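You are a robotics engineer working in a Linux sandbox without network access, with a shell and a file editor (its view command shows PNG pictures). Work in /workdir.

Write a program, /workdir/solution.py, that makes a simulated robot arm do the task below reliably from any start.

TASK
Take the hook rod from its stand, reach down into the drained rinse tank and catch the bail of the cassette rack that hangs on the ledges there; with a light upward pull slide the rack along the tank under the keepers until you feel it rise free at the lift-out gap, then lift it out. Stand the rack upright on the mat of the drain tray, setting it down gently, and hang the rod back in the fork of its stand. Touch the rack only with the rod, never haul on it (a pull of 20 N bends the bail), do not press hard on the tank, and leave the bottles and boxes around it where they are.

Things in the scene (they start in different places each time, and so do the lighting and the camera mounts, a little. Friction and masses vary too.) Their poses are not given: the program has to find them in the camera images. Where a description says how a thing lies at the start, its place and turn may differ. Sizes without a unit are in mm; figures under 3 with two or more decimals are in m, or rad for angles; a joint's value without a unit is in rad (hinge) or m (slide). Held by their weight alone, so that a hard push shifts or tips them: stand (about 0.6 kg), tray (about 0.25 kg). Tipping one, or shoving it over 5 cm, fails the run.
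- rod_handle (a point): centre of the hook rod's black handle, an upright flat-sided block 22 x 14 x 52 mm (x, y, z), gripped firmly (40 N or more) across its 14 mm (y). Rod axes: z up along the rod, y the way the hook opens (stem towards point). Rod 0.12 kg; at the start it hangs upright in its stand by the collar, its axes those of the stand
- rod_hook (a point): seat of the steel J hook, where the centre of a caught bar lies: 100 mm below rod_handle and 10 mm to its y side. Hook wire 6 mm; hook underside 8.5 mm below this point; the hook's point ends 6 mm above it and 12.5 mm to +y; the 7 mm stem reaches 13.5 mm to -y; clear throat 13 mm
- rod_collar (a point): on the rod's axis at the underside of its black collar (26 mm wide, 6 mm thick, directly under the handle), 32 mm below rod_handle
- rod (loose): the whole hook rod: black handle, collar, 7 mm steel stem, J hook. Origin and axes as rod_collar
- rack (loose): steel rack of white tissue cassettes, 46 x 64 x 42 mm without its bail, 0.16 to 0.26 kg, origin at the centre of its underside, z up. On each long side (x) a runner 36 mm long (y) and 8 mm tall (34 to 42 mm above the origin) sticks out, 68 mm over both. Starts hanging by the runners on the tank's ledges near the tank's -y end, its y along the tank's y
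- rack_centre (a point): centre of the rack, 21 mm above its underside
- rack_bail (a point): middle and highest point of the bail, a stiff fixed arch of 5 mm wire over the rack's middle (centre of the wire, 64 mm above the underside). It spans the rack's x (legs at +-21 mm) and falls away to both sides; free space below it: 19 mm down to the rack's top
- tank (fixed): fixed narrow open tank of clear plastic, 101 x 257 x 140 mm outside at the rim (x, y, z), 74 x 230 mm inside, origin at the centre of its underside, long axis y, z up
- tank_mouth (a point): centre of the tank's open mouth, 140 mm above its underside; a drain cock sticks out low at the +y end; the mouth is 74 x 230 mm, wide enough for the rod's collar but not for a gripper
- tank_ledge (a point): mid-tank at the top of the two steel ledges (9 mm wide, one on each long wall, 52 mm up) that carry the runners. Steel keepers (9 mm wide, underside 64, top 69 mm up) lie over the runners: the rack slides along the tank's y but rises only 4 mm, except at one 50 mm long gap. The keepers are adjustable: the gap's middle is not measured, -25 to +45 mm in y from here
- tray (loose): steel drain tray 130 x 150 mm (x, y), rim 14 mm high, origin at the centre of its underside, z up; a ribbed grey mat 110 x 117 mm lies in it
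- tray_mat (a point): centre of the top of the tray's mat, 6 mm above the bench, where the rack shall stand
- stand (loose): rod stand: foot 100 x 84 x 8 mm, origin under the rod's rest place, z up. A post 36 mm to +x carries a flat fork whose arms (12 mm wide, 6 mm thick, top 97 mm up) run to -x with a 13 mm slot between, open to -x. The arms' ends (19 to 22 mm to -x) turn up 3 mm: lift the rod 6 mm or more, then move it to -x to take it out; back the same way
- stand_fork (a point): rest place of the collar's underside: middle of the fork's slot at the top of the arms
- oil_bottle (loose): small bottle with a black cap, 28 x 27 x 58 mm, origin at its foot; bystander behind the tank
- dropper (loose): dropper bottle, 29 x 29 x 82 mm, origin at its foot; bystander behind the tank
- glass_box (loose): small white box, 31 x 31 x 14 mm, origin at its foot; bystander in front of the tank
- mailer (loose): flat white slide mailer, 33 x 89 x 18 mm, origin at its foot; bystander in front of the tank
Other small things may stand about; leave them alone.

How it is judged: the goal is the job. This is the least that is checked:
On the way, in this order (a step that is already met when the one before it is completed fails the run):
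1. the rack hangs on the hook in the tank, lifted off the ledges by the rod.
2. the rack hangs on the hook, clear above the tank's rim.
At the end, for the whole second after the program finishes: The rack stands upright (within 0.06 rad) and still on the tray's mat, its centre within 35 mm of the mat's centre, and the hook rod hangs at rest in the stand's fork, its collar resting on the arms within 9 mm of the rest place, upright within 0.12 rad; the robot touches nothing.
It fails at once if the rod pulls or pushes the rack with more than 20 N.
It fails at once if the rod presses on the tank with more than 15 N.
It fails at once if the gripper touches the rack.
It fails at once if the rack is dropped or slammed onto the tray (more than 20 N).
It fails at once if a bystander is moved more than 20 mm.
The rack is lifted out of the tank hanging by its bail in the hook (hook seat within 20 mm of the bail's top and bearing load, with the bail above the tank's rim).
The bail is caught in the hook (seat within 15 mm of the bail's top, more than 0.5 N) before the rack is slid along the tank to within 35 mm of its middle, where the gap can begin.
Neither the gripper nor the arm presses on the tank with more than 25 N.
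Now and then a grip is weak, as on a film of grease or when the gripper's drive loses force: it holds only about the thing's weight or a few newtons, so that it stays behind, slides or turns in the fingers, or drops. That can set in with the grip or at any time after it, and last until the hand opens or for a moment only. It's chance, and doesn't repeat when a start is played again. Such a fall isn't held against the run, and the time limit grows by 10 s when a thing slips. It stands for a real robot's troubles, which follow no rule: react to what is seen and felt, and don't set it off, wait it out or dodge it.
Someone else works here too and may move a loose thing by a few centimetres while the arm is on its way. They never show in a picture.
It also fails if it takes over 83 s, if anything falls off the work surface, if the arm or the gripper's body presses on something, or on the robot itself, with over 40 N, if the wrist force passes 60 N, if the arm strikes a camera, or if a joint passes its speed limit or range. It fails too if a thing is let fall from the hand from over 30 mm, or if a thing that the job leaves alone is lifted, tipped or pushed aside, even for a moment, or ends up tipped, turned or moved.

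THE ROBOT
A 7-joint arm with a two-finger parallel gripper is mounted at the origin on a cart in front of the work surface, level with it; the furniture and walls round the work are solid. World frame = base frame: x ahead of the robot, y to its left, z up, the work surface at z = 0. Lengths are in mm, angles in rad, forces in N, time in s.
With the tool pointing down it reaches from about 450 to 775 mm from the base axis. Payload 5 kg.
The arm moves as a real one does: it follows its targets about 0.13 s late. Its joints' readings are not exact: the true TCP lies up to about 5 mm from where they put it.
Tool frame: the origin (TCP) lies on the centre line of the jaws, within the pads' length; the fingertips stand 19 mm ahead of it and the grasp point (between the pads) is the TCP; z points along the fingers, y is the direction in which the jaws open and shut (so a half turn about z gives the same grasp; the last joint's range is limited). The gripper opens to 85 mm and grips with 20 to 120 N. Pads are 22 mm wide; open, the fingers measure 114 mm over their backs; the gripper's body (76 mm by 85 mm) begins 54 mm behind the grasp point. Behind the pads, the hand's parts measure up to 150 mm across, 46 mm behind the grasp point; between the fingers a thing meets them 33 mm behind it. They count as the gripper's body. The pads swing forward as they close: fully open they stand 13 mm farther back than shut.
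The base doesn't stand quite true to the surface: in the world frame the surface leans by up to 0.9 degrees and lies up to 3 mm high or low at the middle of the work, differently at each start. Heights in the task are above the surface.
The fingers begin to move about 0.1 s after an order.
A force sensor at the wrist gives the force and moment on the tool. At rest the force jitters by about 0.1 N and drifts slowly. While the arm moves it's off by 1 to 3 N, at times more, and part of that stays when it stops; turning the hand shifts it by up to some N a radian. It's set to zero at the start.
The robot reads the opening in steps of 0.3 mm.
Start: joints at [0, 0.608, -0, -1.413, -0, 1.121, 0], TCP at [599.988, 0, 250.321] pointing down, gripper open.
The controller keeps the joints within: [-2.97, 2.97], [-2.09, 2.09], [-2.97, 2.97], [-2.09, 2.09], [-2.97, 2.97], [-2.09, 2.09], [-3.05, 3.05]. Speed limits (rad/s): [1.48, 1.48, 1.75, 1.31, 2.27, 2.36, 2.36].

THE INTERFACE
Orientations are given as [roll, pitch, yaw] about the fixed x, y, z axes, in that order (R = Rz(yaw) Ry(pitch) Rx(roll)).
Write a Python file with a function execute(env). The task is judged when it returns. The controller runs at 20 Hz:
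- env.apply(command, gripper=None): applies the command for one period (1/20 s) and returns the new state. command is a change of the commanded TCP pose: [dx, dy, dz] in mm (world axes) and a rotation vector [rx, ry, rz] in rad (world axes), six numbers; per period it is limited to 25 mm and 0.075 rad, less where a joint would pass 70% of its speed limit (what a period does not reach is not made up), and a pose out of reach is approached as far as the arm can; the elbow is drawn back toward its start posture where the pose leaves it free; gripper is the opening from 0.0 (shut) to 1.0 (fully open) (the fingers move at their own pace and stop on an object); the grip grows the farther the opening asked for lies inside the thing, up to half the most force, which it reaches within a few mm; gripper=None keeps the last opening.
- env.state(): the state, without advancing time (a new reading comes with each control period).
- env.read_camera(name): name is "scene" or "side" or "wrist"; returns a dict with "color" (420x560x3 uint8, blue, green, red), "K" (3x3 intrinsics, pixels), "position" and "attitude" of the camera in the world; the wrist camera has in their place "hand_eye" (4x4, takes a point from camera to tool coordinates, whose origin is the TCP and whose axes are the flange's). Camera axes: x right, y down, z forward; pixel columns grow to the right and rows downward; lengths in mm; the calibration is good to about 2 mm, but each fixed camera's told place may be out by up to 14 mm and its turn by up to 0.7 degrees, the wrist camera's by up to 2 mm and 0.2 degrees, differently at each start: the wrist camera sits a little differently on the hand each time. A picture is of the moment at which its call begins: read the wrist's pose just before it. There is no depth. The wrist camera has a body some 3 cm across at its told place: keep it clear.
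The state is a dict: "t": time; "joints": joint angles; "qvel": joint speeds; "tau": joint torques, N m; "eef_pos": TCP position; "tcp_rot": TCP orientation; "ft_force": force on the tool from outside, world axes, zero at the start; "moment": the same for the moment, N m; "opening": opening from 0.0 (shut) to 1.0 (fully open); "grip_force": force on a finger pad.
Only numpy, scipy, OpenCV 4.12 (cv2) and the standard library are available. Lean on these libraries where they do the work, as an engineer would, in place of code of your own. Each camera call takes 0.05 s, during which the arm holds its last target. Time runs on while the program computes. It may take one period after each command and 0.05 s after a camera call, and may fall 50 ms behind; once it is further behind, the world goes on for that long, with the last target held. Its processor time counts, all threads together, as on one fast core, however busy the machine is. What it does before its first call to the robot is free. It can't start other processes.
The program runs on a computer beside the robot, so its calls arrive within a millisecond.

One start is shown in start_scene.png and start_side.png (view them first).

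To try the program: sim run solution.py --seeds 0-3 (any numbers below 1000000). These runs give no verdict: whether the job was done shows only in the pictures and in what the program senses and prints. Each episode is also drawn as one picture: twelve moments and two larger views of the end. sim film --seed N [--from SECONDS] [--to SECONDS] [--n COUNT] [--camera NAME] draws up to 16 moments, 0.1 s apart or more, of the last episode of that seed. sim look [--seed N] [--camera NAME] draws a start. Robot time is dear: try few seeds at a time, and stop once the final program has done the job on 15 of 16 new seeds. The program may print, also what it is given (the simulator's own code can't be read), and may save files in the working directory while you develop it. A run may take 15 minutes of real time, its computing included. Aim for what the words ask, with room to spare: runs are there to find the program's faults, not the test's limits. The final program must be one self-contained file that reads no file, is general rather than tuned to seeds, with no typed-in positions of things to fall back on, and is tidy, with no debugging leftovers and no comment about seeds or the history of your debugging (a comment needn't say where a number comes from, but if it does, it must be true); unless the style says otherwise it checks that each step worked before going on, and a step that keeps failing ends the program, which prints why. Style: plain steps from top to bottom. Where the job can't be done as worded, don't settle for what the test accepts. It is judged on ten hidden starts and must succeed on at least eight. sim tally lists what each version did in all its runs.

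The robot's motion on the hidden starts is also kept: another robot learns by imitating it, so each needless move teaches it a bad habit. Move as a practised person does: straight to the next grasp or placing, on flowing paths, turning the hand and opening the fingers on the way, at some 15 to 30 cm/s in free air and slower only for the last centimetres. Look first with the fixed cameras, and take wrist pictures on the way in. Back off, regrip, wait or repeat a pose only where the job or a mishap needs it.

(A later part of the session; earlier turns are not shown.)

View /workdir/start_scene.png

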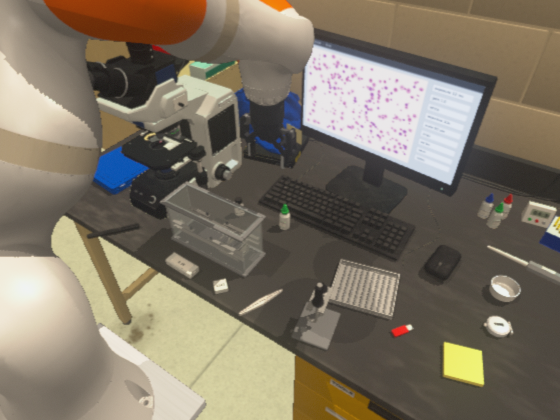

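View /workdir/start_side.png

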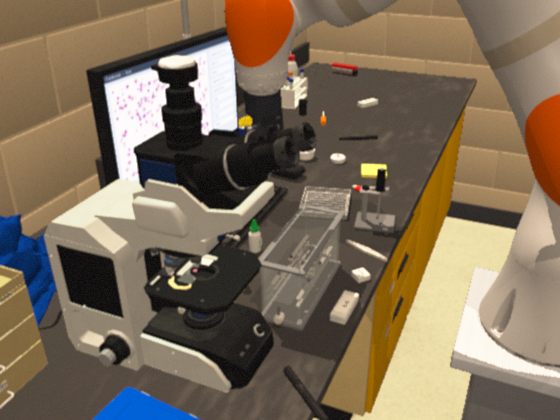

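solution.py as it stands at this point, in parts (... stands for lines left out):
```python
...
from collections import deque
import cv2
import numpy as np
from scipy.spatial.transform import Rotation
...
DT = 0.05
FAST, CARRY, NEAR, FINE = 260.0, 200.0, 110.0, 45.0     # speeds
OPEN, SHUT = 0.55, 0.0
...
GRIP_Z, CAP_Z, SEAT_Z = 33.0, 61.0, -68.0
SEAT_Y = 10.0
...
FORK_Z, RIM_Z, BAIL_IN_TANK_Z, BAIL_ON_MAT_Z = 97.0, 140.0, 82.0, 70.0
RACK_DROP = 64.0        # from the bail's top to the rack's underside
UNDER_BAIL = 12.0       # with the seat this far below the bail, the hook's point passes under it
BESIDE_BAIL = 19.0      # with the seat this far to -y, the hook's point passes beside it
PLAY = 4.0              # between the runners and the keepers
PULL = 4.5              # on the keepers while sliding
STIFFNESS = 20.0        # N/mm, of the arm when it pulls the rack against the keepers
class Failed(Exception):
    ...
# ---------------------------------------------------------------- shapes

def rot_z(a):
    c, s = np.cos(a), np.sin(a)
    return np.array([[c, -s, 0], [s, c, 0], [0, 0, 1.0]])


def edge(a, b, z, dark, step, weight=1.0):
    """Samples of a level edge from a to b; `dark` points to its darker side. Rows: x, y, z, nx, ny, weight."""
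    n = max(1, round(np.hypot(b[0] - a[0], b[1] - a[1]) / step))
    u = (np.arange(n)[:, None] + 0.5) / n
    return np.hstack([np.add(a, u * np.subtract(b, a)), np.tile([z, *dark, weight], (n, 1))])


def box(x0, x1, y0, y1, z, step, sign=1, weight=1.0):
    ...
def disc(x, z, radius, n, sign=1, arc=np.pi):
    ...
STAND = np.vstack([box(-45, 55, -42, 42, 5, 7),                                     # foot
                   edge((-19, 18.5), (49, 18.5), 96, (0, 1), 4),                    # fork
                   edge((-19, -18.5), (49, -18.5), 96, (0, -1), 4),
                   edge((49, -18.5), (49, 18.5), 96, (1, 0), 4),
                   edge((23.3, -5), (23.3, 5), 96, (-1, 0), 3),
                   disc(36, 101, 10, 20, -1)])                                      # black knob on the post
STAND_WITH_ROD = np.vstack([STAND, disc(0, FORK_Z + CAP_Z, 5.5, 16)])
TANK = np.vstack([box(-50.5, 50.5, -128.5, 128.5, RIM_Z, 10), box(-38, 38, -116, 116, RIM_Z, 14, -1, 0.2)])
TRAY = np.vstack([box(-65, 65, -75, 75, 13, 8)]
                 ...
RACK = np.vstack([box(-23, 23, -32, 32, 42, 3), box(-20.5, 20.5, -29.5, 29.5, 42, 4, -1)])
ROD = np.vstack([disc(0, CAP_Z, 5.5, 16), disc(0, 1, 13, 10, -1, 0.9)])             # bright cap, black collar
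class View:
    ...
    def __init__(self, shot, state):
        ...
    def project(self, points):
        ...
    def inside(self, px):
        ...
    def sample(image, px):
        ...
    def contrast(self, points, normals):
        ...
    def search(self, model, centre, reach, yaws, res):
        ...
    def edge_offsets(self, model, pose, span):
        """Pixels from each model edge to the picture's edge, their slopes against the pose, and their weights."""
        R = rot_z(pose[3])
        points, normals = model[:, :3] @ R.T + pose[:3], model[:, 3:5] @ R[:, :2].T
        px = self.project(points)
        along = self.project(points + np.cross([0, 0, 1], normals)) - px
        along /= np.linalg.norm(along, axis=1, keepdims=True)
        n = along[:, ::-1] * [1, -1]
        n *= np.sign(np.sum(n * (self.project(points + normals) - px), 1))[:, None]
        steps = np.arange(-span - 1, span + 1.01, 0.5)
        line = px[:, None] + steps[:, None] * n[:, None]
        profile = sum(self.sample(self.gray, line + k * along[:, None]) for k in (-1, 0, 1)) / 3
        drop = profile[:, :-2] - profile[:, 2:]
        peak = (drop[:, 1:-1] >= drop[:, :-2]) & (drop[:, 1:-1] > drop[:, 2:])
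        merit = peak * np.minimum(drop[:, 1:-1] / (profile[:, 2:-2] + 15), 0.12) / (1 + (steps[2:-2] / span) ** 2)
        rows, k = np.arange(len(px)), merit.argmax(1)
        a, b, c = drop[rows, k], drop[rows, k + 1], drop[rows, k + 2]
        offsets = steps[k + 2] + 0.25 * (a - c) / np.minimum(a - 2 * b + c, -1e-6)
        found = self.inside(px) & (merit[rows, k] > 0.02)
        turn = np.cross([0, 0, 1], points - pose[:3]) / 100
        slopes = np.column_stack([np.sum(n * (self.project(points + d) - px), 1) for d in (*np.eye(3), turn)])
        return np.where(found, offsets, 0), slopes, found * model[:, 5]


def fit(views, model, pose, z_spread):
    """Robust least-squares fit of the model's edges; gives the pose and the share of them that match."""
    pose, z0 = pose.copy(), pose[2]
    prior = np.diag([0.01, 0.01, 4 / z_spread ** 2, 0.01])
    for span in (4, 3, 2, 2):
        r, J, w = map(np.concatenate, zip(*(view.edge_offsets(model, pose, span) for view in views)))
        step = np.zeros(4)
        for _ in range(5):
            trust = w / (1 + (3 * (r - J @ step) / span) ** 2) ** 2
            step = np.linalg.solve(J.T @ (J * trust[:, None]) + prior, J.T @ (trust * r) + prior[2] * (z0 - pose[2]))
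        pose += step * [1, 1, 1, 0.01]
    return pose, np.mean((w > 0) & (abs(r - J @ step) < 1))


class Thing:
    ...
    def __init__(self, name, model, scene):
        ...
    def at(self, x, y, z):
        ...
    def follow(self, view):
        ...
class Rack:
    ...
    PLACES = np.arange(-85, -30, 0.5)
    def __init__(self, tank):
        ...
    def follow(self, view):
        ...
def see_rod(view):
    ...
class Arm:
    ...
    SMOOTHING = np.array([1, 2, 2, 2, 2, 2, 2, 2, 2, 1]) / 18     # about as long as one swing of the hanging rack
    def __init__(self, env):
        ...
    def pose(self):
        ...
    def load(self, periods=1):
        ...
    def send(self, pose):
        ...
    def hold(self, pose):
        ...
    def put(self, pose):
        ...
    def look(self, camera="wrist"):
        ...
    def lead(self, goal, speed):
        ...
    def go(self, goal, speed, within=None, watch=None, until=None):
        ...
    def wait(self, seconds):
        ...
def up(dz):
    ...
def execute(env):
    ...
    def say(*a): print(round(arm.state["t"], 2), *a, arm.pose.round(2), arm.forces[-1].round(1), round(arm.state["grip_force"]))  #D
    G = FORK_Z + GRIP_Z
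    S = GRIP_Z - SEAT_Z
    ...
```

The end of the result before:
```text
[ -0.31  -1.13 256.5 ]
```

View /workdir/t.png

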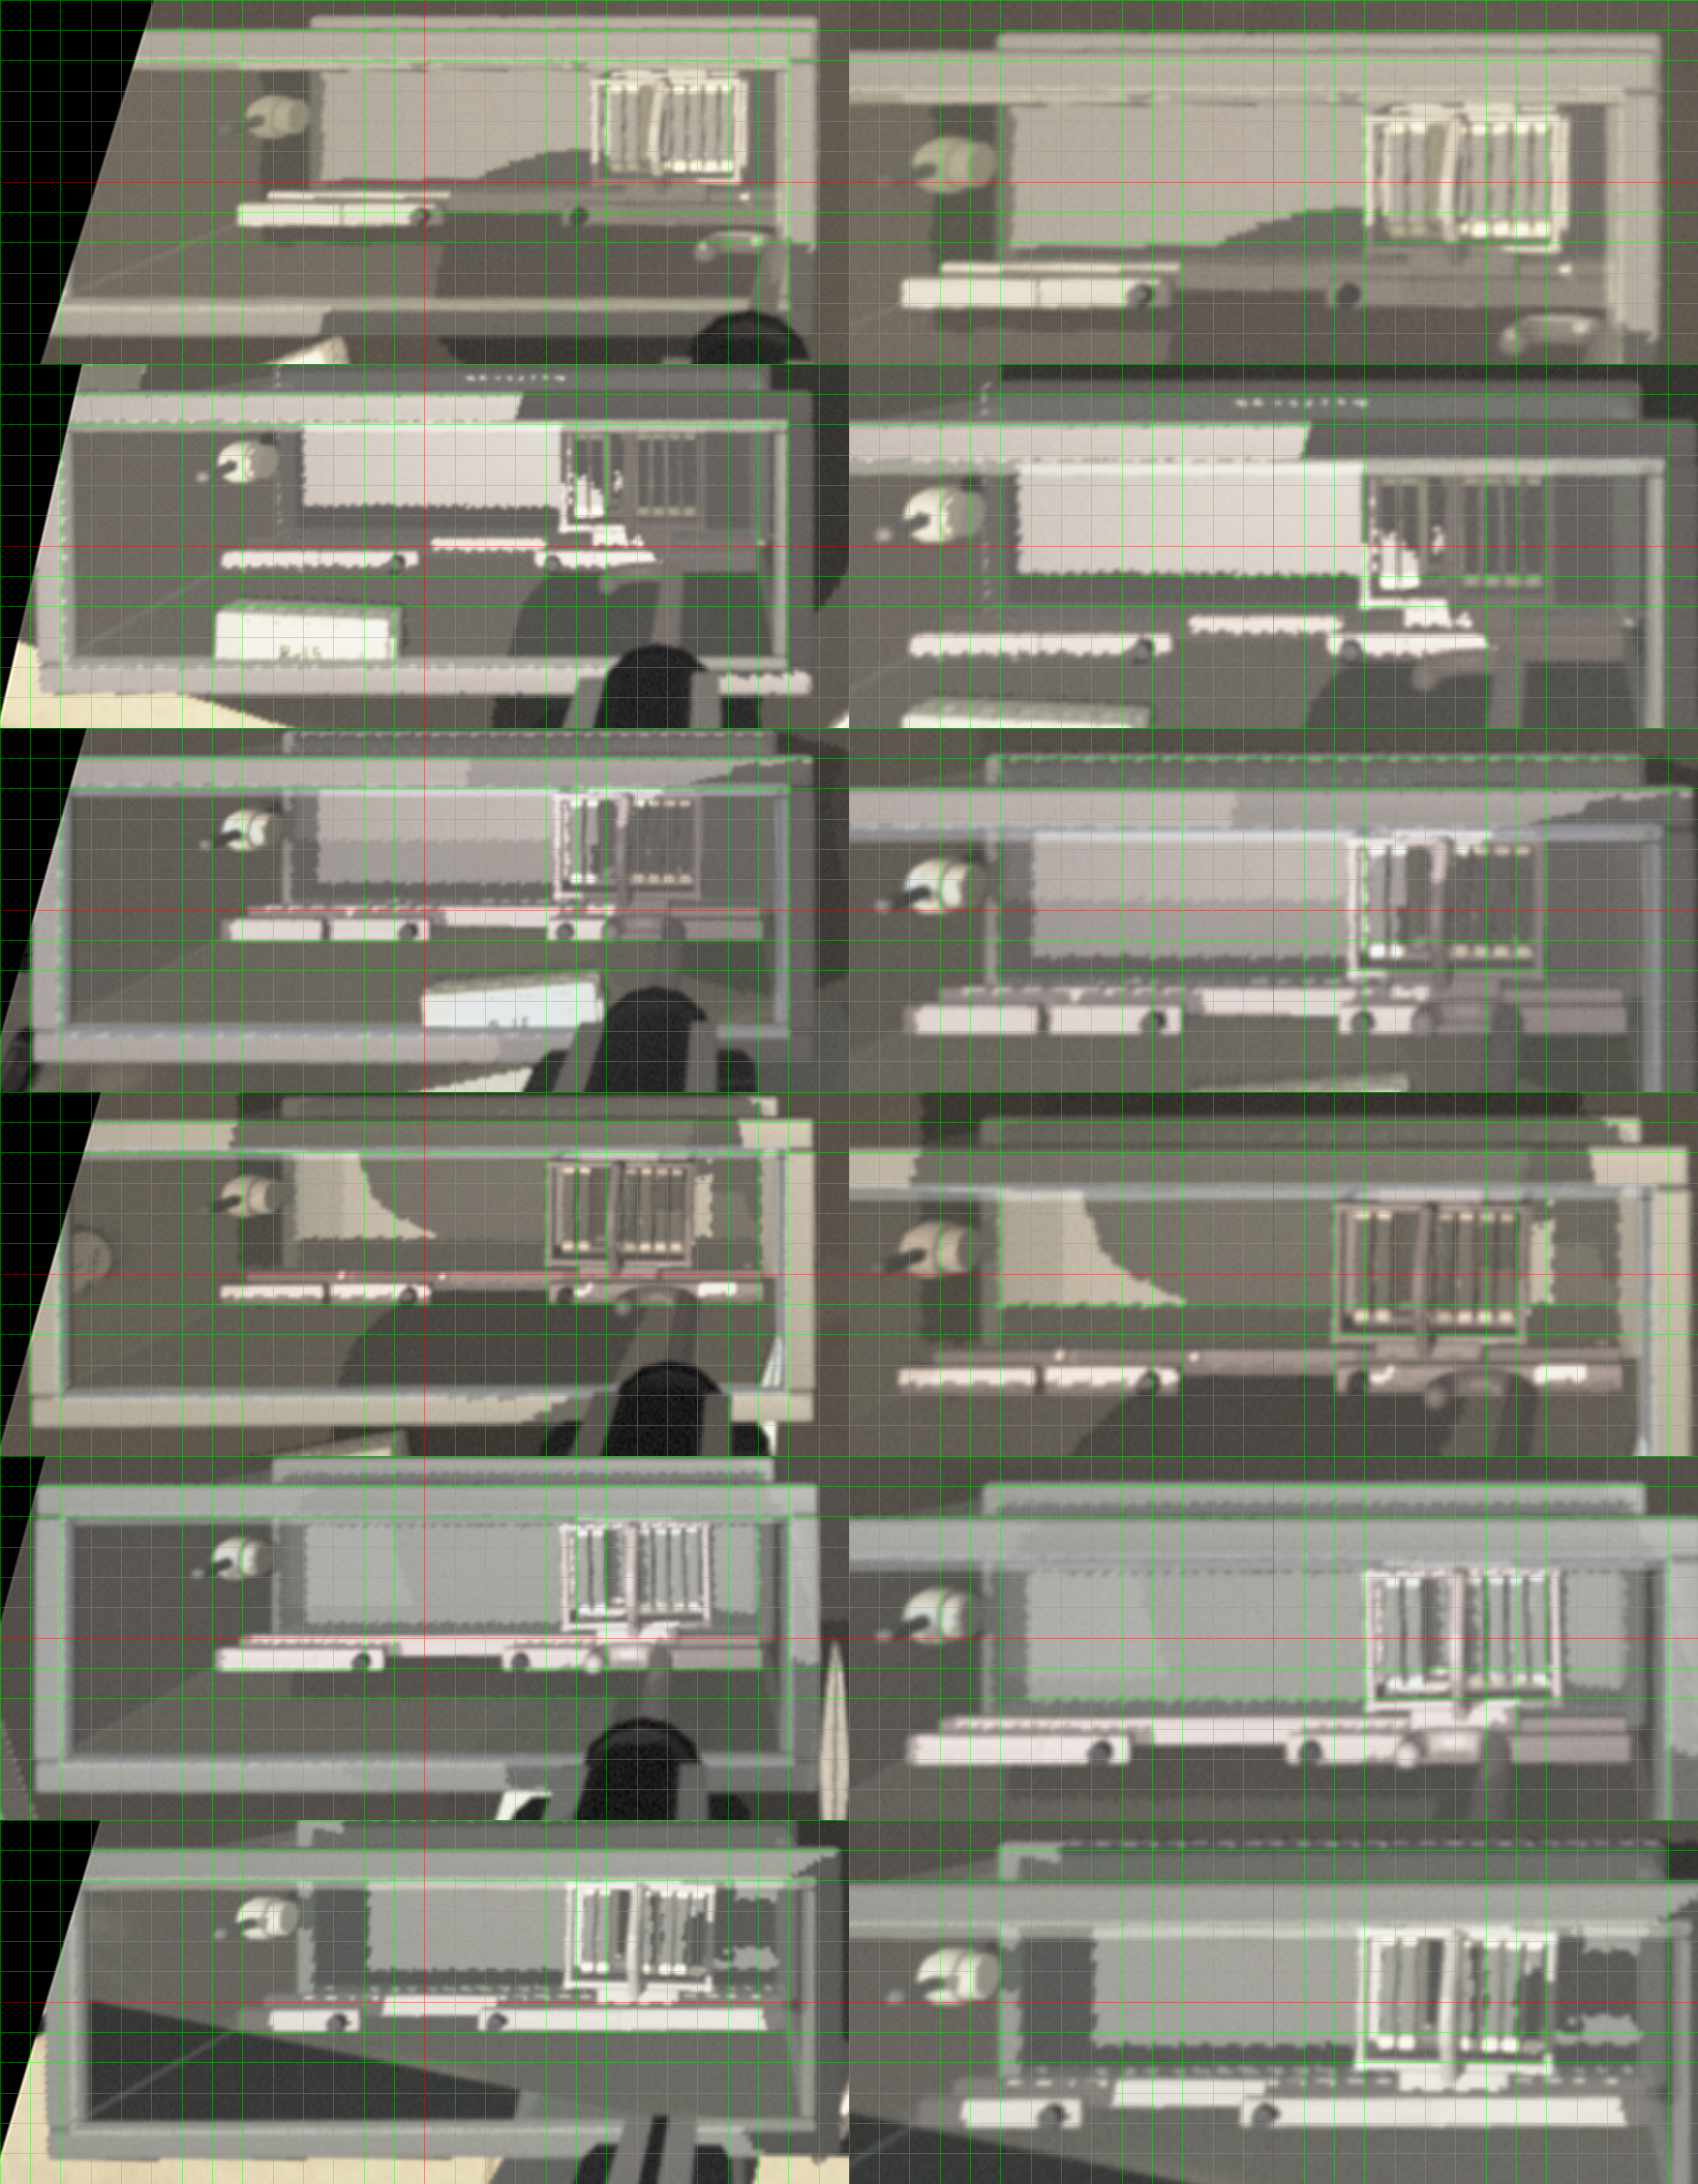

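```bash
cd /workdir; cat > t3.py <<'E'
import pickle,numpy as np,cv2
np.set_printoptions(precision=2,suppress=True,linewidth=200)
def line(g,xs,y0,y1,sg):
    P=[]
    for x in xs:
        c=sg*np.diff(g[y0:y1,x-3:x+4].mean(1));k=c.argmax()
        if 1<k<len(c)-2 and c[k]>25: w=c[k-2:k+3].clip(0);P.append((x,y0+.5+k+w@np.arange(-2,3)/w.sum()))
    P=np.array(P);u=(P[:,0]-277)/311
    for i in range(4):
        c=np.polyfit(u,P[:,1],2);r=abs(np.polyval(c,u)-P[:,1]);k=r<max(.3,np.median(r)*3);u=u[k];P=P[k]
    return len(u),u.min(),u.max(),c[0]/(c[2]-205.5),c[2]
for s in (1,6,2,0):
    log,p=pickle.load(open(f'd/r{s}.pkl','rb'))
    for c,st in p:
        if 'hand_eye' in c and abs(st['tcp_rot'][2])<.06:
            g=cv2.cvtColor(c['color'],6).astype(float);col=np.diff(g[:,548:555].mean(1));k=col.argmax()
            if col[k]>40 and 25<k<395 and abs(k-205)>50:
                try: print(s,round(st['t'],1),np.array(line(g,range(5,555,5),k-25,k+25,1))*[1,1,1,100,1])
                except Exception: pass
log,p=pickle.load(open('d/p1.pkl','rb'))
for c,st in p:
    g=cv2.cvtColor(c['color'],6).astype(float);k=np.diff(g[:,548:555].mean(1))[230:].argmax()+230
    print(np.array(line(g,range(5,555,5),k-12,k+12,1))*[1,1,1,100,1])
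E
python3 t3.py
```

```text
1 0.2 [ 36.    -0.46   0.88   4.15 342.1 ]
1 0.6 [ 36.    -0.34   0.88  -0.68 345.61]
1 0.9 [ 24.     0.46   0.88 -36.94 325.71]
1 5.4 [ 59.    -0.87   0.88  -0.07 316.94]
1 5.8 [ 35.     0.32   0.88   1.54 327.61]
1 16.7 [ 88.    -0.87   0.88  -0.02 283.6 ]
1 17.0 [ 91.    -0.87   0.88  -0.05 265.94]
1 21.2 [ 76.    -0.87   0.88  -0.01 265.94]
1 21.3 [ 75.    -0.87   0.88   0.07 263.48]
6 0.2 [ 18.    -0.44  -0.17  -3.72 345.86]
6 0.6 [ 21.    -0.83   0.88   0.04 339.29]
6 0.9 [ 38.    -0.86   0.88   0.07 315.09]
6 1.3 [ 70.    -0.86   0.88  -0.18 284.27]
6 17.9 [ 27.    -0.76   0.88  10.04 114.22]
6 23.4 [26.   -0.87  0.88  2.31 76.67]
2 0.2 [ 32.    -0.46   0.81  78.8  322.74]
2 0.6 [ 25.    -0.87   0.88  -0.46 336.96]
0 0.2 [ 12.    -0.83   0.88 -26.03  66.6 ]
0 0.6 [ 24.    -0.54   0.88 -51.54 311.2 ]
0 0.9 [ 25.     0.03   0.88  -0.06 324.29]
0 1.3 [ 39.    -0.78   0.88 -12.57 301.36]
0 1.6 [ 70.    -0.79   0.88   0.12 282.77]
0 2.0 [ 64.    -0.67   0.88   0.4  274.44]
0 2.3 [ 42.     0.22   0.88  -1.4  289.28]
0 2.7 [ 44.     0.07   0.88  -1.09 303.28]
0 3.2 [ 48.     0.07   0.88  -0.69 305.41]
0 3.7 [ 51.     0.07   0.88  -0.48 302.64]
[ 39.    -0.46   0.88   1.3  343.14]
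[ 34.    -0.44   0.88   0.38 337.13]
[ 34.    -0.42   0.88  -0.81 335.14]
[ 64.    -0.84   0.88  -0.7  317.05]
[ 61.    -0.87   0.88   0.69 322.22]
[ 29.    -0.2    0.88   3.06 353.63]
[ 53.    -0.87   0.85  -0.83 327.22]
[ 81.    -0.87   0.88  -0.54 256.4 ]
[ 33.    -0.1    0.88  -0.99 347.39]
```

```bash
cd /workdir; python3 - <<'E'
s=open('solution.py').read()
s=s.replace('''        R = rot_z(pose[3])
        points, normals = model[:, :3] @ R.T + pose[:3], model[:, 3:5] @ R[:, :2].T
        px = self.project(points)
        along''','''        points, normals = placed(model, pose)
        px = self.project(points)
        along''')
s=s.replace('''        turn = np.cross([0, 0, 1], points - pose[:3]) / 100
        slopes = np.column_stack([np.sum(n * (self.project(points + d) - px), 1) for d in (*np.eye(3), turn)])
''','''        turns = [np.cross(axis, points - pose[:3]) / 100 for axis in np.eye(3)[[2, 0, 1]]]
        slopes = np.column_stack([np.sum(n * (self.project(points + d) - px), 1) for d in (*np.eye(3), *turns)])
''')
s=s.replace('''def edge(a, b''','''def axes(pose):
    """Axes of a thing whose pose also has its lean: [x, y, z, yaw, lean about x, lean about y]."""
    return Rotation.from_rotvec([*pose[4:], 0]).as_matrix() @ rot_z(pose[3])


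def placed(model, pose):
    R = axes(pose)
    return model[:, :3] @ R.T + pose[:3], model[:, 3:5] @ R[:, :2].T


def edge(a, b''',1)
a=s.index('    pose, z0 = pose.copy()');b=s.index('    return pose, np.mean((w')
s=s[:a]+'''    expected, pose = pose * [1, 1, 1, 1, 0, 0], pose.copy()
    unit = np.array([1, 1, 1, 0.01, 0.01, 0.01])
    prior = np.diag([0.01, 0.01, 4 / z_spread ** 2, 0.01, 4, 4])
    for span in (4, 3, 2, 2):
        r, J, w = map(np.concatenate, zip(*(view.edge_offsets(model, pose, span) for view in views)))
        step = np.zeros(6)
        for _ in range(5):
            trust = w / (1 + (3 * (r - J @ step) / span) ** 2) ** 2
            step = np.linalg.solve(J.T @ (J * trust[:, None]) + prior, J.T @ (trust * r) + prior @ ((expected - pose) / unit))
        pose += step * unit
'''+s[b:]
open('solution.py','w').write(s)
E
cat > t4.py <<'E'
import pickle,numpy as np,cv2
from solution import *
np.set_printoptions(precision=2,suppress=True,linewidth=220)
T={1:(588.25,8.75,.84,.0805),3:(519.4,67.3,0,.314),4:(470.35,50.6,1.5,-.204),5:(554.9,-32.8,-1,-.197),6:(554.4,-7.9,3.7,-.351),0:(436.2,70.7,1,.216)}
seg={}
for nm,hx,hy,z,sg in (('o',50.5,128.5,140,1),('i',37,115,140,-1),('f',47,125,4,1)):
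  for s_ in (1,-1):
    seg[nm+'x%+d'%s_]=edge((s_*hx,-hy),(s_*hx,hy),z,(s_*sg,0),8);seg[nm+'y%+d'%s_]=edge((-hx,s_*hy),(hx,s_*hy),z,(0,s_*sg),5)
seg['k']=np.vstack([edge((-37,-112),(-37,-50),69,(-1,0),6),edge((-37,70),(-37,112),69,(-1,0),6)])
M=np.vstack([v for k,v in seg.items() if k[0] in 'oi'])
print(' '*22,*[f'{k:>9}' for k in seg])
for s,t in T.items():
    log,p=pickle.load(open(f'd/r{s}.pkl','rb'))
    vs=[View(*q) for q in p if 'hand_eye' in q[0] and (q[1]['t']<1 or 5.4<q[1]['t']<17)]
    P,sh=fit(vs,M,np.r_[t,0,0],10);print(s,P*[1,1,1,100,100,100],round(sh,2))
    for v in vs:
        o=[]
        for k,m in seg.items():
            r,J,w=v.edge_offsets(m,P,4);pts,n=placed(m,P);sc=np.sum(J[:,:3]*n,1)
            o.append(f'{np.median((r/sc)[w>0]):5.1f}/{int((w>0).mean()*9.9)}  ' if (w>0).sum()>3 else ' '*9)
        print(str((axes(P).T@(v.p-P[:3])).round().astype(int)).ljust(22),*o)
E
python3 t4.py
```

```text
                            ox+1      oy+1      ox-1      oy-1      ix+1      iy+1      ix-1      iy-1      fx+1      fy+1      fx-1      fy-1         k
1 [587.92   8.53   1.15   8.01   0.11   0.16] 0.72
[ 92 -29 373]           -0.2/9    -0.1/9    -0.2/8    -0.3/8    -0.3/9    -0.9/9    -0.8/9    -0.8/9    -1.7/9     2.7/7    -2.4/7     1.9/8     0.7/9  
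[ 89 -54 370]           -0.1/9    -0.0/9    -0.3/8    -0.2/9    -0.4/9    -1.0/9    -0.7/8    -0.5/9    -1.6/9     3.1/7     3.6/7     1.7/8     0.6/9  
[  80 -137  358]        -0.1/7              -0.3/8     1.0/9    -0.5/8              -0.6/8    -0.4/9    -1.4/9    -1.5/7     2.3/7     1.1/9     0.6/9  
[  45 -220  394]         0.1/4              -0.4/6    -0.5/9    -0.4/5              -0.4/6     0.2/9    -1.1/1    -0.7/7    -0.5/7    -0.1/9     0.5/6  
[  73 -135  399]        -0.9/8              -0.2/9     0.1/9    -0.5/8              -0.7/9    -0.4/9    -1.4/9    -1.9/7    -0.2/8     0.7/9     0.7/9  
[  81 -105  378]        -0.2/8              -0.1/8    -0.3/9    -0.2/9    -1.2/5    -0.6/9    -0.4/9    -1.4/9    -2.1/7     2.9/7    -0.8/8     0.7/9  
[ 81 -17 427]           -0.6/9    -0.2/9    -0.3/9    -0.3/9    -0.1/9    -0.8/9    -1.1/9    -0.7/9    -1.8/9     2.3/7    -0.4/7     2.1/7     0.6/9  
[ 70 -33 453]            2.4/9    -0.3/9    -0.0/9    -0.2/9    -0.1/9    -0.7/9    -0.9/7    -0.7/9    -1.6/9     2.2/7    -2.9/7     2.1/8     0.9/9  
[ 34 -86 452]           -0.2/9    -0.3/9    -0.5/7    -0.2/9    -0.2/9    -0.7/9    -0.6/9    -1.0/9    -2.0/9    -0.4/7     1.9/9     1.1/9     0.5/9  
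3 [520.75  68.33   0.07  31.4    0.46  -0.53] 0.52
[ 131 -126  374]        -0.5/8    -0.5/8    -0.3/6    -0.1/9    -0.0/9    -0.5/9    -0.0/9    -0.4/9     1.8/9     3.9/5     0.1/7     3.2/9    -1.1/9  
[ 123 -150  370]        -0.9/7    -0.5/7    -0.5/8     1.8/6    -0.0/9    -0.3/9    -0.1/8    -0.4/9     1.9/9     4.4/6     0.0/6     1.8/9    -1.2/9  
[  97 -229  359]        -1.1/5               0.1/6    -0.5/7    -0.0/6              -0.3/8    -0.6/8     1.9/9     5.4/4     1.4/6     2.0/9    -2.4/8  
[  26 -296  393]        -0.2/2              -0.6/3    -0.2/9    -0.4/2              -0.1/3     0.0/9     1.9/4              -1.0/8     2.0/9    -3.9/4  
[  53 -196  398]        -0.1/5              -0.8/5    -1.2/6     1.5/5              -0.1/7     0.1/9     1.8/9     4.5/7     2.3/9     1.7/9    -3.7/9  
[  75 -109  398]        -0.6/7    -1.0/1    -0.8/8    -0.2/9    -0.1/9    -0.2/9    -0.4/9    -0.1/9     1.6/9     3.9/5    -0.2/5    -0.3/8    -3.7/9  
[ 81 -92 379]           -0.5/7              -0.9/8    -0.3/9    -0.1/9    -0.3/9    -0.2/9    -0.3/9     1.7/9     3.5/5     0.9/5     1.0/8    -1.3/9  
[  83 -111  363]        -0.5/5              -1.0/7    -0.2/9    -0.1/8              -0.1/8    -0.0/9     1.8/9     4.1/6     1.2/5    -0.7/8    -3.7/9  
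4 [471.8   50.56   2.58 -20.62   0.04  -0.67] 0.55
[221 -19 370]           -0.0/9    -0.4/8    -0.6/9     1.2/9     0.5/9     0.2/9    -0.6/7     1.2/7    -3.7/9     1.9/6    -0.8/9     3.0/9     2.0/9  
[227 -41 366]            0.2/9    -0.2/8     1.0/9     0.8/8     0.7/9    -0.9/9    -0.1/7     1.0/7    -3.8/9     2.1/7     3.9/9     0.4/5     1.9/9  
[ 246 -118  354]         0.0/7              -0.2/4    -0.4/8     0.8/4              -2.1/6     0.6/9    -4.2/9     3.4/6     5.9/8     1.6/9     2.1/9  
[ 134 -167  396]        -0.8/7               0.0/4    -1.4/8    -0.3/7              -1.2/8    -0.2/9    -2.6/9     3.4/7     2.1/7     1.0/9     1.3/9  
[  90 -111  398]        -0.3/9    -0.2/3    -0.4/9    -0.2/9    -0.4/9    -0.6/9    -0.6/8    -0.3/9    -1.9/9     2.4/8     2.3/7    -0.9/8     1.0/9  
[ 83 -96 378]           -0.1/9    -0.1/3    -0.2/8    -0.3/9    -0.3/9    -0.6/9    -0.4/9    -0.3/9    -1.9/9     2.7/8     1.9/7     2.0/3     0.6/9  
[ 84 -94 349]           -0.1/8              -0.3/8    -0.1/9    -0.4/8              -0.8/8    -0.5/9    -2.0/9     2.8/8    -2.0/7     1.6/8     0.8/8  
5 [557.36 -31.59   0.23 -19.62   0.88  -1.16] 0.63
[122  46 372]           -0.9/9    -0.2/8     0.0/6    -1.1/7     0.0/9    -0.5/9    -1.0/9    -0.0/9    -2.3/9     2.2/7     2.2/9     2.1/7     1.0/9  
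[113  23 369]           -0.9/9    -0.5/9    -0.2/8    -0.9/7     0.0/9    -0.4/9    -0.7/8    -0.3/9    -2.2/9     2.2/7     1.2/8     1.8/8     0.6/9  
[ 80 -57 358]           -0.5/9    -0.6/6    -0.4/9    -0.4/9    -0.3/9    -0.5/9    -0.2/9    -0.3/9    -1.6/9     2.9/8     3.4/9     1.1/8     0.4/9  
[  14 -180  395]        -0.2/5              -1.1/6     0.0/9    -0.5/5               0.2/6    -1.2/9    -0.9/9    -2.5/7     0.7/9     0.6/9     0.1/8  
[  65 -118  398]        -0.5/8              -0.7/9    -0.0/9    -0.2/9    -0.1/3    -0.0/9    -0.9/9    -1.2/9     2.9/7    -1.6/9    -4.2/6     0.1/9  
[ 80 -99 379]           -0.5/8              -0.6/9     0.0/9    -0.4/9    -0.2/6    -0.0/9    -0.4/5    -1.4/9     3.1/7     1.7/9     1.8/8     0.1/9  
[ 83 -92 355]           -0.6/8              -0.5/8    -0.0/9    -0.3/9              -0.4/8    -0.7/9    -1.6/9     3.1/7     2.5/9     1.1/8    -0.3/9  
6 [554.39  -9.13   5.29 -35.07   0.19  -0.1 ] 0.72
[121  41 369]           -0.4/9    -0.0/9     0.1/9    -0.2/9    -0.2/9    -0.6/9    -1.1/9    -0.9/9    -2.3/9     1.8/6     2.0/9     2.9/6     1.1/9  
[114  18 365]           -0.4/9    -0.1/9     0.0/8    -0.2/9    -0.2/9    -0.6/9    -1.1/8    -0.8/8    -2.4/9     2.1/6     1.3/7     2.7/7     1.1/8  
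[ 91 -60 355]           -0.4/9              -0.1/8    -0.3/8    -0.4/9              -0.7/9    -0.3/9    -1.9/9     3.3/8     0.1/6     1.6/8     0.8/9  
[  28 -197  392]         0.0/4              -0.6/5    -0.8/9    -0.6/5              -0.1/5     0.0/9    -1.4/9               3.2/9     0.0/9     0.3/5  
[  66 -126  397]        -0.8/8              -0.5/8    -0.1/9    -0.2/8              -0.3/9    -0.4/9    -1.2/9     3.6/7    -1.6/9     4.6/9     0.5/9  
[ 85 -90 387]           -0.1/9    -0.0/8    -0.4/8    -0.3/8    -0.5/8    -0.9/9    -0.5/9    -0.5/9    -1.6/9     3.2/7     1.8/7     1.3/8     0.5/9  
[  82 -100  358]        -0.1/8              -0.2/8    -0.1/9    -0.4/6              -0.2/9    -0.3/9    -1.7/9     3.8/7     3.2/7     1.7/7     0.6/9  
[ 82  -2 427]           -0.5/9    -0.3/9    -0.2/9    -0.1/9    -0.2/9    -0.3/9    -0.6/9    -0.7/9    -1.8/9     1.7/7    -0.5/6     2.3/7     0.2/9  
[ 90 -16 452]           -0.2/9    -0.4/9    -0.4/8    -0.0/9    -0.5/9    -0.4/9    -0.7/8    -0.5/9    -1.8/9     1.7/8    -0.4/7     2.2/8     0.6/9  
0 [437.69  69.18   2.88  21.72  -1.4   -0.82] 0.38
[ 223 -139  368]        -0.6/9    -0.5/3     0.5/4    -0.1/8     1.4/9    -1.4/7     0.7/5              -1.6/8    -0.5/7     1.5/9    -0.3/9     1.1/9  
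[ 208 -158  365]        -0.1/9    -0.1/6    -0.1/6     0.0/8    -0.0/8    -1.2/7     0.2/8              -1.7/9     3.8/7    -6.0/6    -1.2/9     0.4/8  
[ 157 -222  353]        -0.9/5              -0.1/7    -0.0/8     0.8/6               0.1/7    -0.0/4    -0.9/9               1.7/8    -2.5/9    -0.5/8  
[   7 -295  386]        -0.0/1              -0.6/3     0.0/7    -0.7/1              -0.2/3     1.1/6     1.2/6              -0.9/7    -3.2/9    -0.1/4  
[  46 -206  393]         0.3/5              -1.3/2     0.0/7    -0.8/2              -0.8/7     0.7/5               3.9/8     1.9/4    -2.4/9     0.0/9  
[  78 -128  394]         0.0/8              -0.9/5    -0.1/8    -0.4/9     0.4/6    -1.3/9               0.2/9     1.8/7    -1.1/6     3.5/8     0.0/9  
[  85 -107  374]        -0.1/8              -0.4/4    -0.1/9    -0.1/9     0.4/7    -1.6/9    -0.6/3     0.0/9     1.5/6     0.8/8     0.6/5     0.1/9  
[  83 -106  347]        -0.1/8              -0.1/3    -0.1/8    -0.1/8              -1.5/8    -0.0/3     0.1/9     2.1/6     1.3/7     2.1/3     0.1/9
```

```bash
cd /workdir; cat > t4.py <<'E'
import pickle,numpy as np,cv2
from solution import *
np.set_printoptions(precision=2,suppress=True,linewidth=220)
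def ana(T,seg,use,sel):
  M=np.vstack([v for k,v in seg.items() if k[0] in use]);print(' '*22,*[f'{k:>9}' for k in seg])
  for s,t in T.items():
    log,p=pickle.load(open(f'd/r{s}.pkl','rb'))
    vs=[View(*q) for q in p if 'hand_eye' in q[0] and sel(q[1]['t'])];vs=[v for v in vs if v.inside(v.project(placed(M,np.r_[t,0,0])[0])).mean()>.7]
    P,sh=fit(vs,M,np.r_[t,0,0],10);P,sh=fit(vs,M,P,10);print(s,P*[1,1,1,100,100,100],round(sh,2))
    A=[]
    for v in vs:
        o=[]
        for k,m in seg.items():
            r,J,w=v.edge_offsets(m,P,3);pts,n=placed(m,P);sc=np.sum(J[:,:3]*n,1)
            o.append(np.median((r/sc)[w>0]) if (w>0).sum()>2 else np.nan)
        A.append(o)
    print(' '*22,*[f'{a:5.1f}~{b:.1f}' for a,b in zip(np.nanmedian(A,0),np.nanstd(A,0))])
    print('     single z:',np.array([fit([v],M,P,10)[0][2] for v in vs]))
seg={}
for nm,hx,hy,z,sg in (('o',50.15,128.25,140,1),('i',37.45,115.5,140,-1)):
  for s_ in (1,-1):
    seg[nm+'x%+d'%s_]=edge((s_*hx,-hy),(s_*hx,hy),z,(s_*sg,0),10);seg[nm+'y%+d'%s_]=edge((-hx,s_*hy),(hx,s_*hy),z,(0,s_*sg),6)
seg['k']=np.vstack([edge((-37.6,-112),(-37.6,-50),69,(-1,0),10),edge((-37.6,70),(-37.6,112),69,(-1,0),10)])
seg['f']=edge((45.3,-120),(45.3,120),4,(1,0),12)
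ana({1:(588.25,8.75,.84,.0805),3:(519.4,67.3,0,.314),4:(470.35,50.6,1.5,-.204),5:(554.9,-32.8,-1,-.197),6:(554.4,-7.9,3.7,-.351),0:(436.2,70.7,1,.216)},seg,'oikf',lambda t:t<1 or 5.4<t<17)
seg={'fx+':edge((55,-42),(55,42),5,(1,0),7),'fx-':edge((-45,-42),(-45,42),5,(-1,0),7),'fy+':edge((-45,42),(55,42),5,(0,1),7),'fy-':edge((-45,-42),(55,-42),5,(0,-1),7),
'ky+':edge((-19, 18.5), (49, 18.5), 96, (0, 1), 4),'ky-':edge((-19,-18.5), (49,-18.5), 96, (0,-1), 4),'kx':edge((49, -18.5), (49, 18.5), 96, (1, 0), 4),'kslot':edge((23.3, -5), (23.3, 5), 96, (-1, 0), 3),'knob':disc(36, 101, 10, 20, -1),'cap':disc(0,158,5.5,16)}
ana({1:(591.7,-301,1.4,-.138),0:(449.6,-307.7,2.5,-.05),2:(438.6,-282.6,-1,-.19),3:(603.4,-308.8,.5,-.12),4:(616.2,-291.1,3,.07),5:(417.5,-258.6,-3,-.265),6:(406,-253.1,5,-.038)},seg,'fk',lambda t:t<2.8 or 4.6<t<5.6 or t>22)
seg={'rx+':edge((65,-75),(65,75),13,(1,0),7),'rx-':edge((-65,-75),(-65,75),13,(-1,0),7),'ry+':edge((-65,75),(65,75),13,(0,1),7),'ry-':edge((-65,-75),(65,-75),13,(0,-1),7)}
for y in (-56,0,56): seg['r%d'%y]=edge((-50, y + 2.8), (50, y + 2.8), 6, (0, -1), 10);seg['r-%d'%y]=edge((-50, y - 2.8), (50, y - 2.8), 6, (0, 1), 10)
ana({1:(427,-255,0,-.022),6:(576.7,-319,4,.175)},seg,'r',lambda t:t>15)
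E
python3 t4.py 2>&1 | grep -v -i warn
```

```text
                            ox+1      oy+1      ox-1      oy-1      ix+1      iy+1      ix-1      iy-1         k         f
1 [588.04   8.48   1.57   8.04   0.06   0.09] 0.84
                         0.2~0.3  -0.1~0.1  -0.1~0.1  -0.0~0.2   0.2~0.2  -0.1~0.1  -0.1~0.2   0.0~0.2  -0.0~0.2   0.0~1.2
     single z: [1.63 1.76 1.96 1.25 1.86 1.3  1.43 1.49]
3 [518.    68.44  -1.07  31.28   0.57   0.97] 0.58
                        -0.0~0.3   0.1~0.5  -0.7~0.5   0.4~0.4   0.1~0.2  -0.3~0.3   0.4~0.2   0.1~0.2  -2.8~0.7  -0.4~0.6
     single z: [-0.41  0.22 -4.73 -1.53 -1.51 -3.2 ]
4 [471.34  49.85   3.32 -20.41  -0.55  -0.2 ] 0.65
                         0.0~0.4  -0.0~0.1  -0.1~0.4   0.0~0.4   0.3~0.2  -0.0~0.3  -0.1~0.2   0.1~0.5   0.0~0.3  -0.2~0.8
     single z: [2.05 2.   2.66 2.64 2.67 2.84]
5 [557.44 -31.4   -0.21 -19.7    1.07  -1.38] 0.81
                        -0.1~0.2  -0.1~0.2  -0.0~0.3  -0.0~0.2  -0.0~0.2  -0.0~0.2   0.0~0.4  -0.1~0.2  -0.1~0.3   0.0~0.4
     single z: [-0.57 -0.4   0.12 -0.06  0.56  0.23]
6 [554.3   -9.14   5.57 -35.03   0.18  -0.  ] 0.82
                        -0.0~0.2  -0.1~0.2  -0.1~0.2  -0.0~0.1   0.1~0.2   0.0~0.2  -0.1~0.3   0.1~0.1  -0.1~0.3   0.0~0.3
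     single z: [5.62 5.52 5.69 4.35 5.63 5.57 5.22 5.3 ]
0 [438.9   71.88   5.81  21.8    0.55  -1.23] 0.54
                         0.1~0.4  -1.2~0.0  -0.2~0.3  -0.0~0.1   0.1~0.3   0.2~0.6  -0.1~0.2   0.9~0.6   0.2~0.2   0.2~0.3
     single z: [6.18 5.64 6.49 6.12 6.06 5.98]
                             fx+       fx-       fy+       fy-       ky+       ky-        kx     kslot      knob       cap
1 [ 591.83 -301.36    2.09  -13.75   -0.32   -0.06] 0.9
                        -0.1~0.2  -0.0~0.3  -0.3~0.2  -0.2~0.5  -0.1~0.2  -0.1~0.2  -0.4~0.3  -0.3~0.3   0.1~0.1  -0.2~0.6
     single z: [ 1.2   0.11 -0.12  1.49  2.21  0.69 -1.15 -0.48 -0.25 -0.31  1.05]
0 [ 450.31 -307.33    2.36   -4.15    0.78   -0.8 ] 0.83
                         0.2~0.4   0.1~0.6   0.1~0.5  -0.1~0.1   0.0~0.4   0.1~0.2  -0.2~0.4   0.0~0.2  -0.0~0.4   0.0~0.4
     single z: [4.34 5.49 5.85 4.   2.27 2.9  3.54 1.3  0.22]
2 [ 439.14 -282.27   -0.88  -18.74    0.55   -0.76] 0.79
                         0.1~0.5  -0.6~0.6  -0.0~0.6  -0.4~0.3  -0.1~0.2  -0.1~0.6  -0.3~0.4   0.6~1.0  -0.0~0.4  -0.2~0.2
     single z: [ 1.09  1.2   0.95  0.41 -2.52 -3.11 -3.15 -2.6 ]
3 [ 605.93 -308.63   -0.06  -11.98    0.43   -2.38] 0.87
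                         0.2~0.4  -0.2~0.2   0.1~0.3  -0.0~1.1  -0.1~0.1  -0.0~0.1  -0.2~0.3   0.2~0.3   0.1~0.2   0.0~0.2
     single z: [ 0.95  1.87  0.04  0.33  1.05 -0.92 -1.38 -2.  ]
4 [ 616.57 -291.5     3.75    7.11   -0.29   -0.18] 0.87
                        -0.1~0.4  -0.5~0.5  -0.4~0.3  -0.4~0.6  -0.2~0.1  -0.3~0.3  -0.1~0.2  -0.2~0.5   0.1~0.2  -0.2~0.4
     single z: [ 2.23  1.65  1.64  2.31  3.12  0.62 -0.83  0.32]
5 [ 417.86 -257.94   -3.41  -25.98    0.84   -0.62] 0.82
                        -0.2~0.5  -0.5~0.5  -0.5~0.5  -0.3~0.3  -0.2~0.2  -0.1~0.3  -0.7~0.4  -0.4~0.1   0.0~0.5  -0.3~0.5
     single z: [-1.53 -2.86 -3.21 -4.08 -5.65 -5.17 -4.76 -6.79 -6.53 -4.98]
6 [ 406.02 -253.27    6.27   -3.42    0.1     0.08] 0.85
                        -0.0~0.3  -0.0~0.7  -0.3~0.4  -0.3~0.4  -0.2~0.3  -0.2~0.4  -0.2~0.3  -0.2~0.4   0.2~0.5  -0.0~0.5
     single z: [5.46 6.26 6.18 5.88 4.68 4.3  5.39 3.55 3.05 4.48 7.63 5.7  4.07 3.39 2.52 3.22]
                             rx+       rx-       ry+       ry-      r-56     r--56        r0       r-0       r56
1 [ 426.04 -254.58    4.41   -2.25   -0.36    0.95] 0.76
                         0.1~0.2   0.2~0.2   0.3~0.2   0.2~0.2  -0.6~1.2   0.2~0.8  -0.5~1.1   0.2~0.9   0.4~1.1
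     single z: [6.5  6.78 6.92 6.57 6.92 6.05 4.9  4.71 5.05 5.28 5.26 4.97 2.78]
6 [ 576.42 -319.06    6.02   17.51   -0.37    1.  ] 0.83
                         0.1~0.3   0.2~0.2   0.2~0.1   0.3~0.2  -0.0~0.8   0.5~0.7  -0.3~0.8   0.4~1.1   0.1~0.7
     single z: [6.72 8.81 8.47 8.22 8.01 7.91 7.5  6.74 6.61 6.9  6.62 6.16]
```

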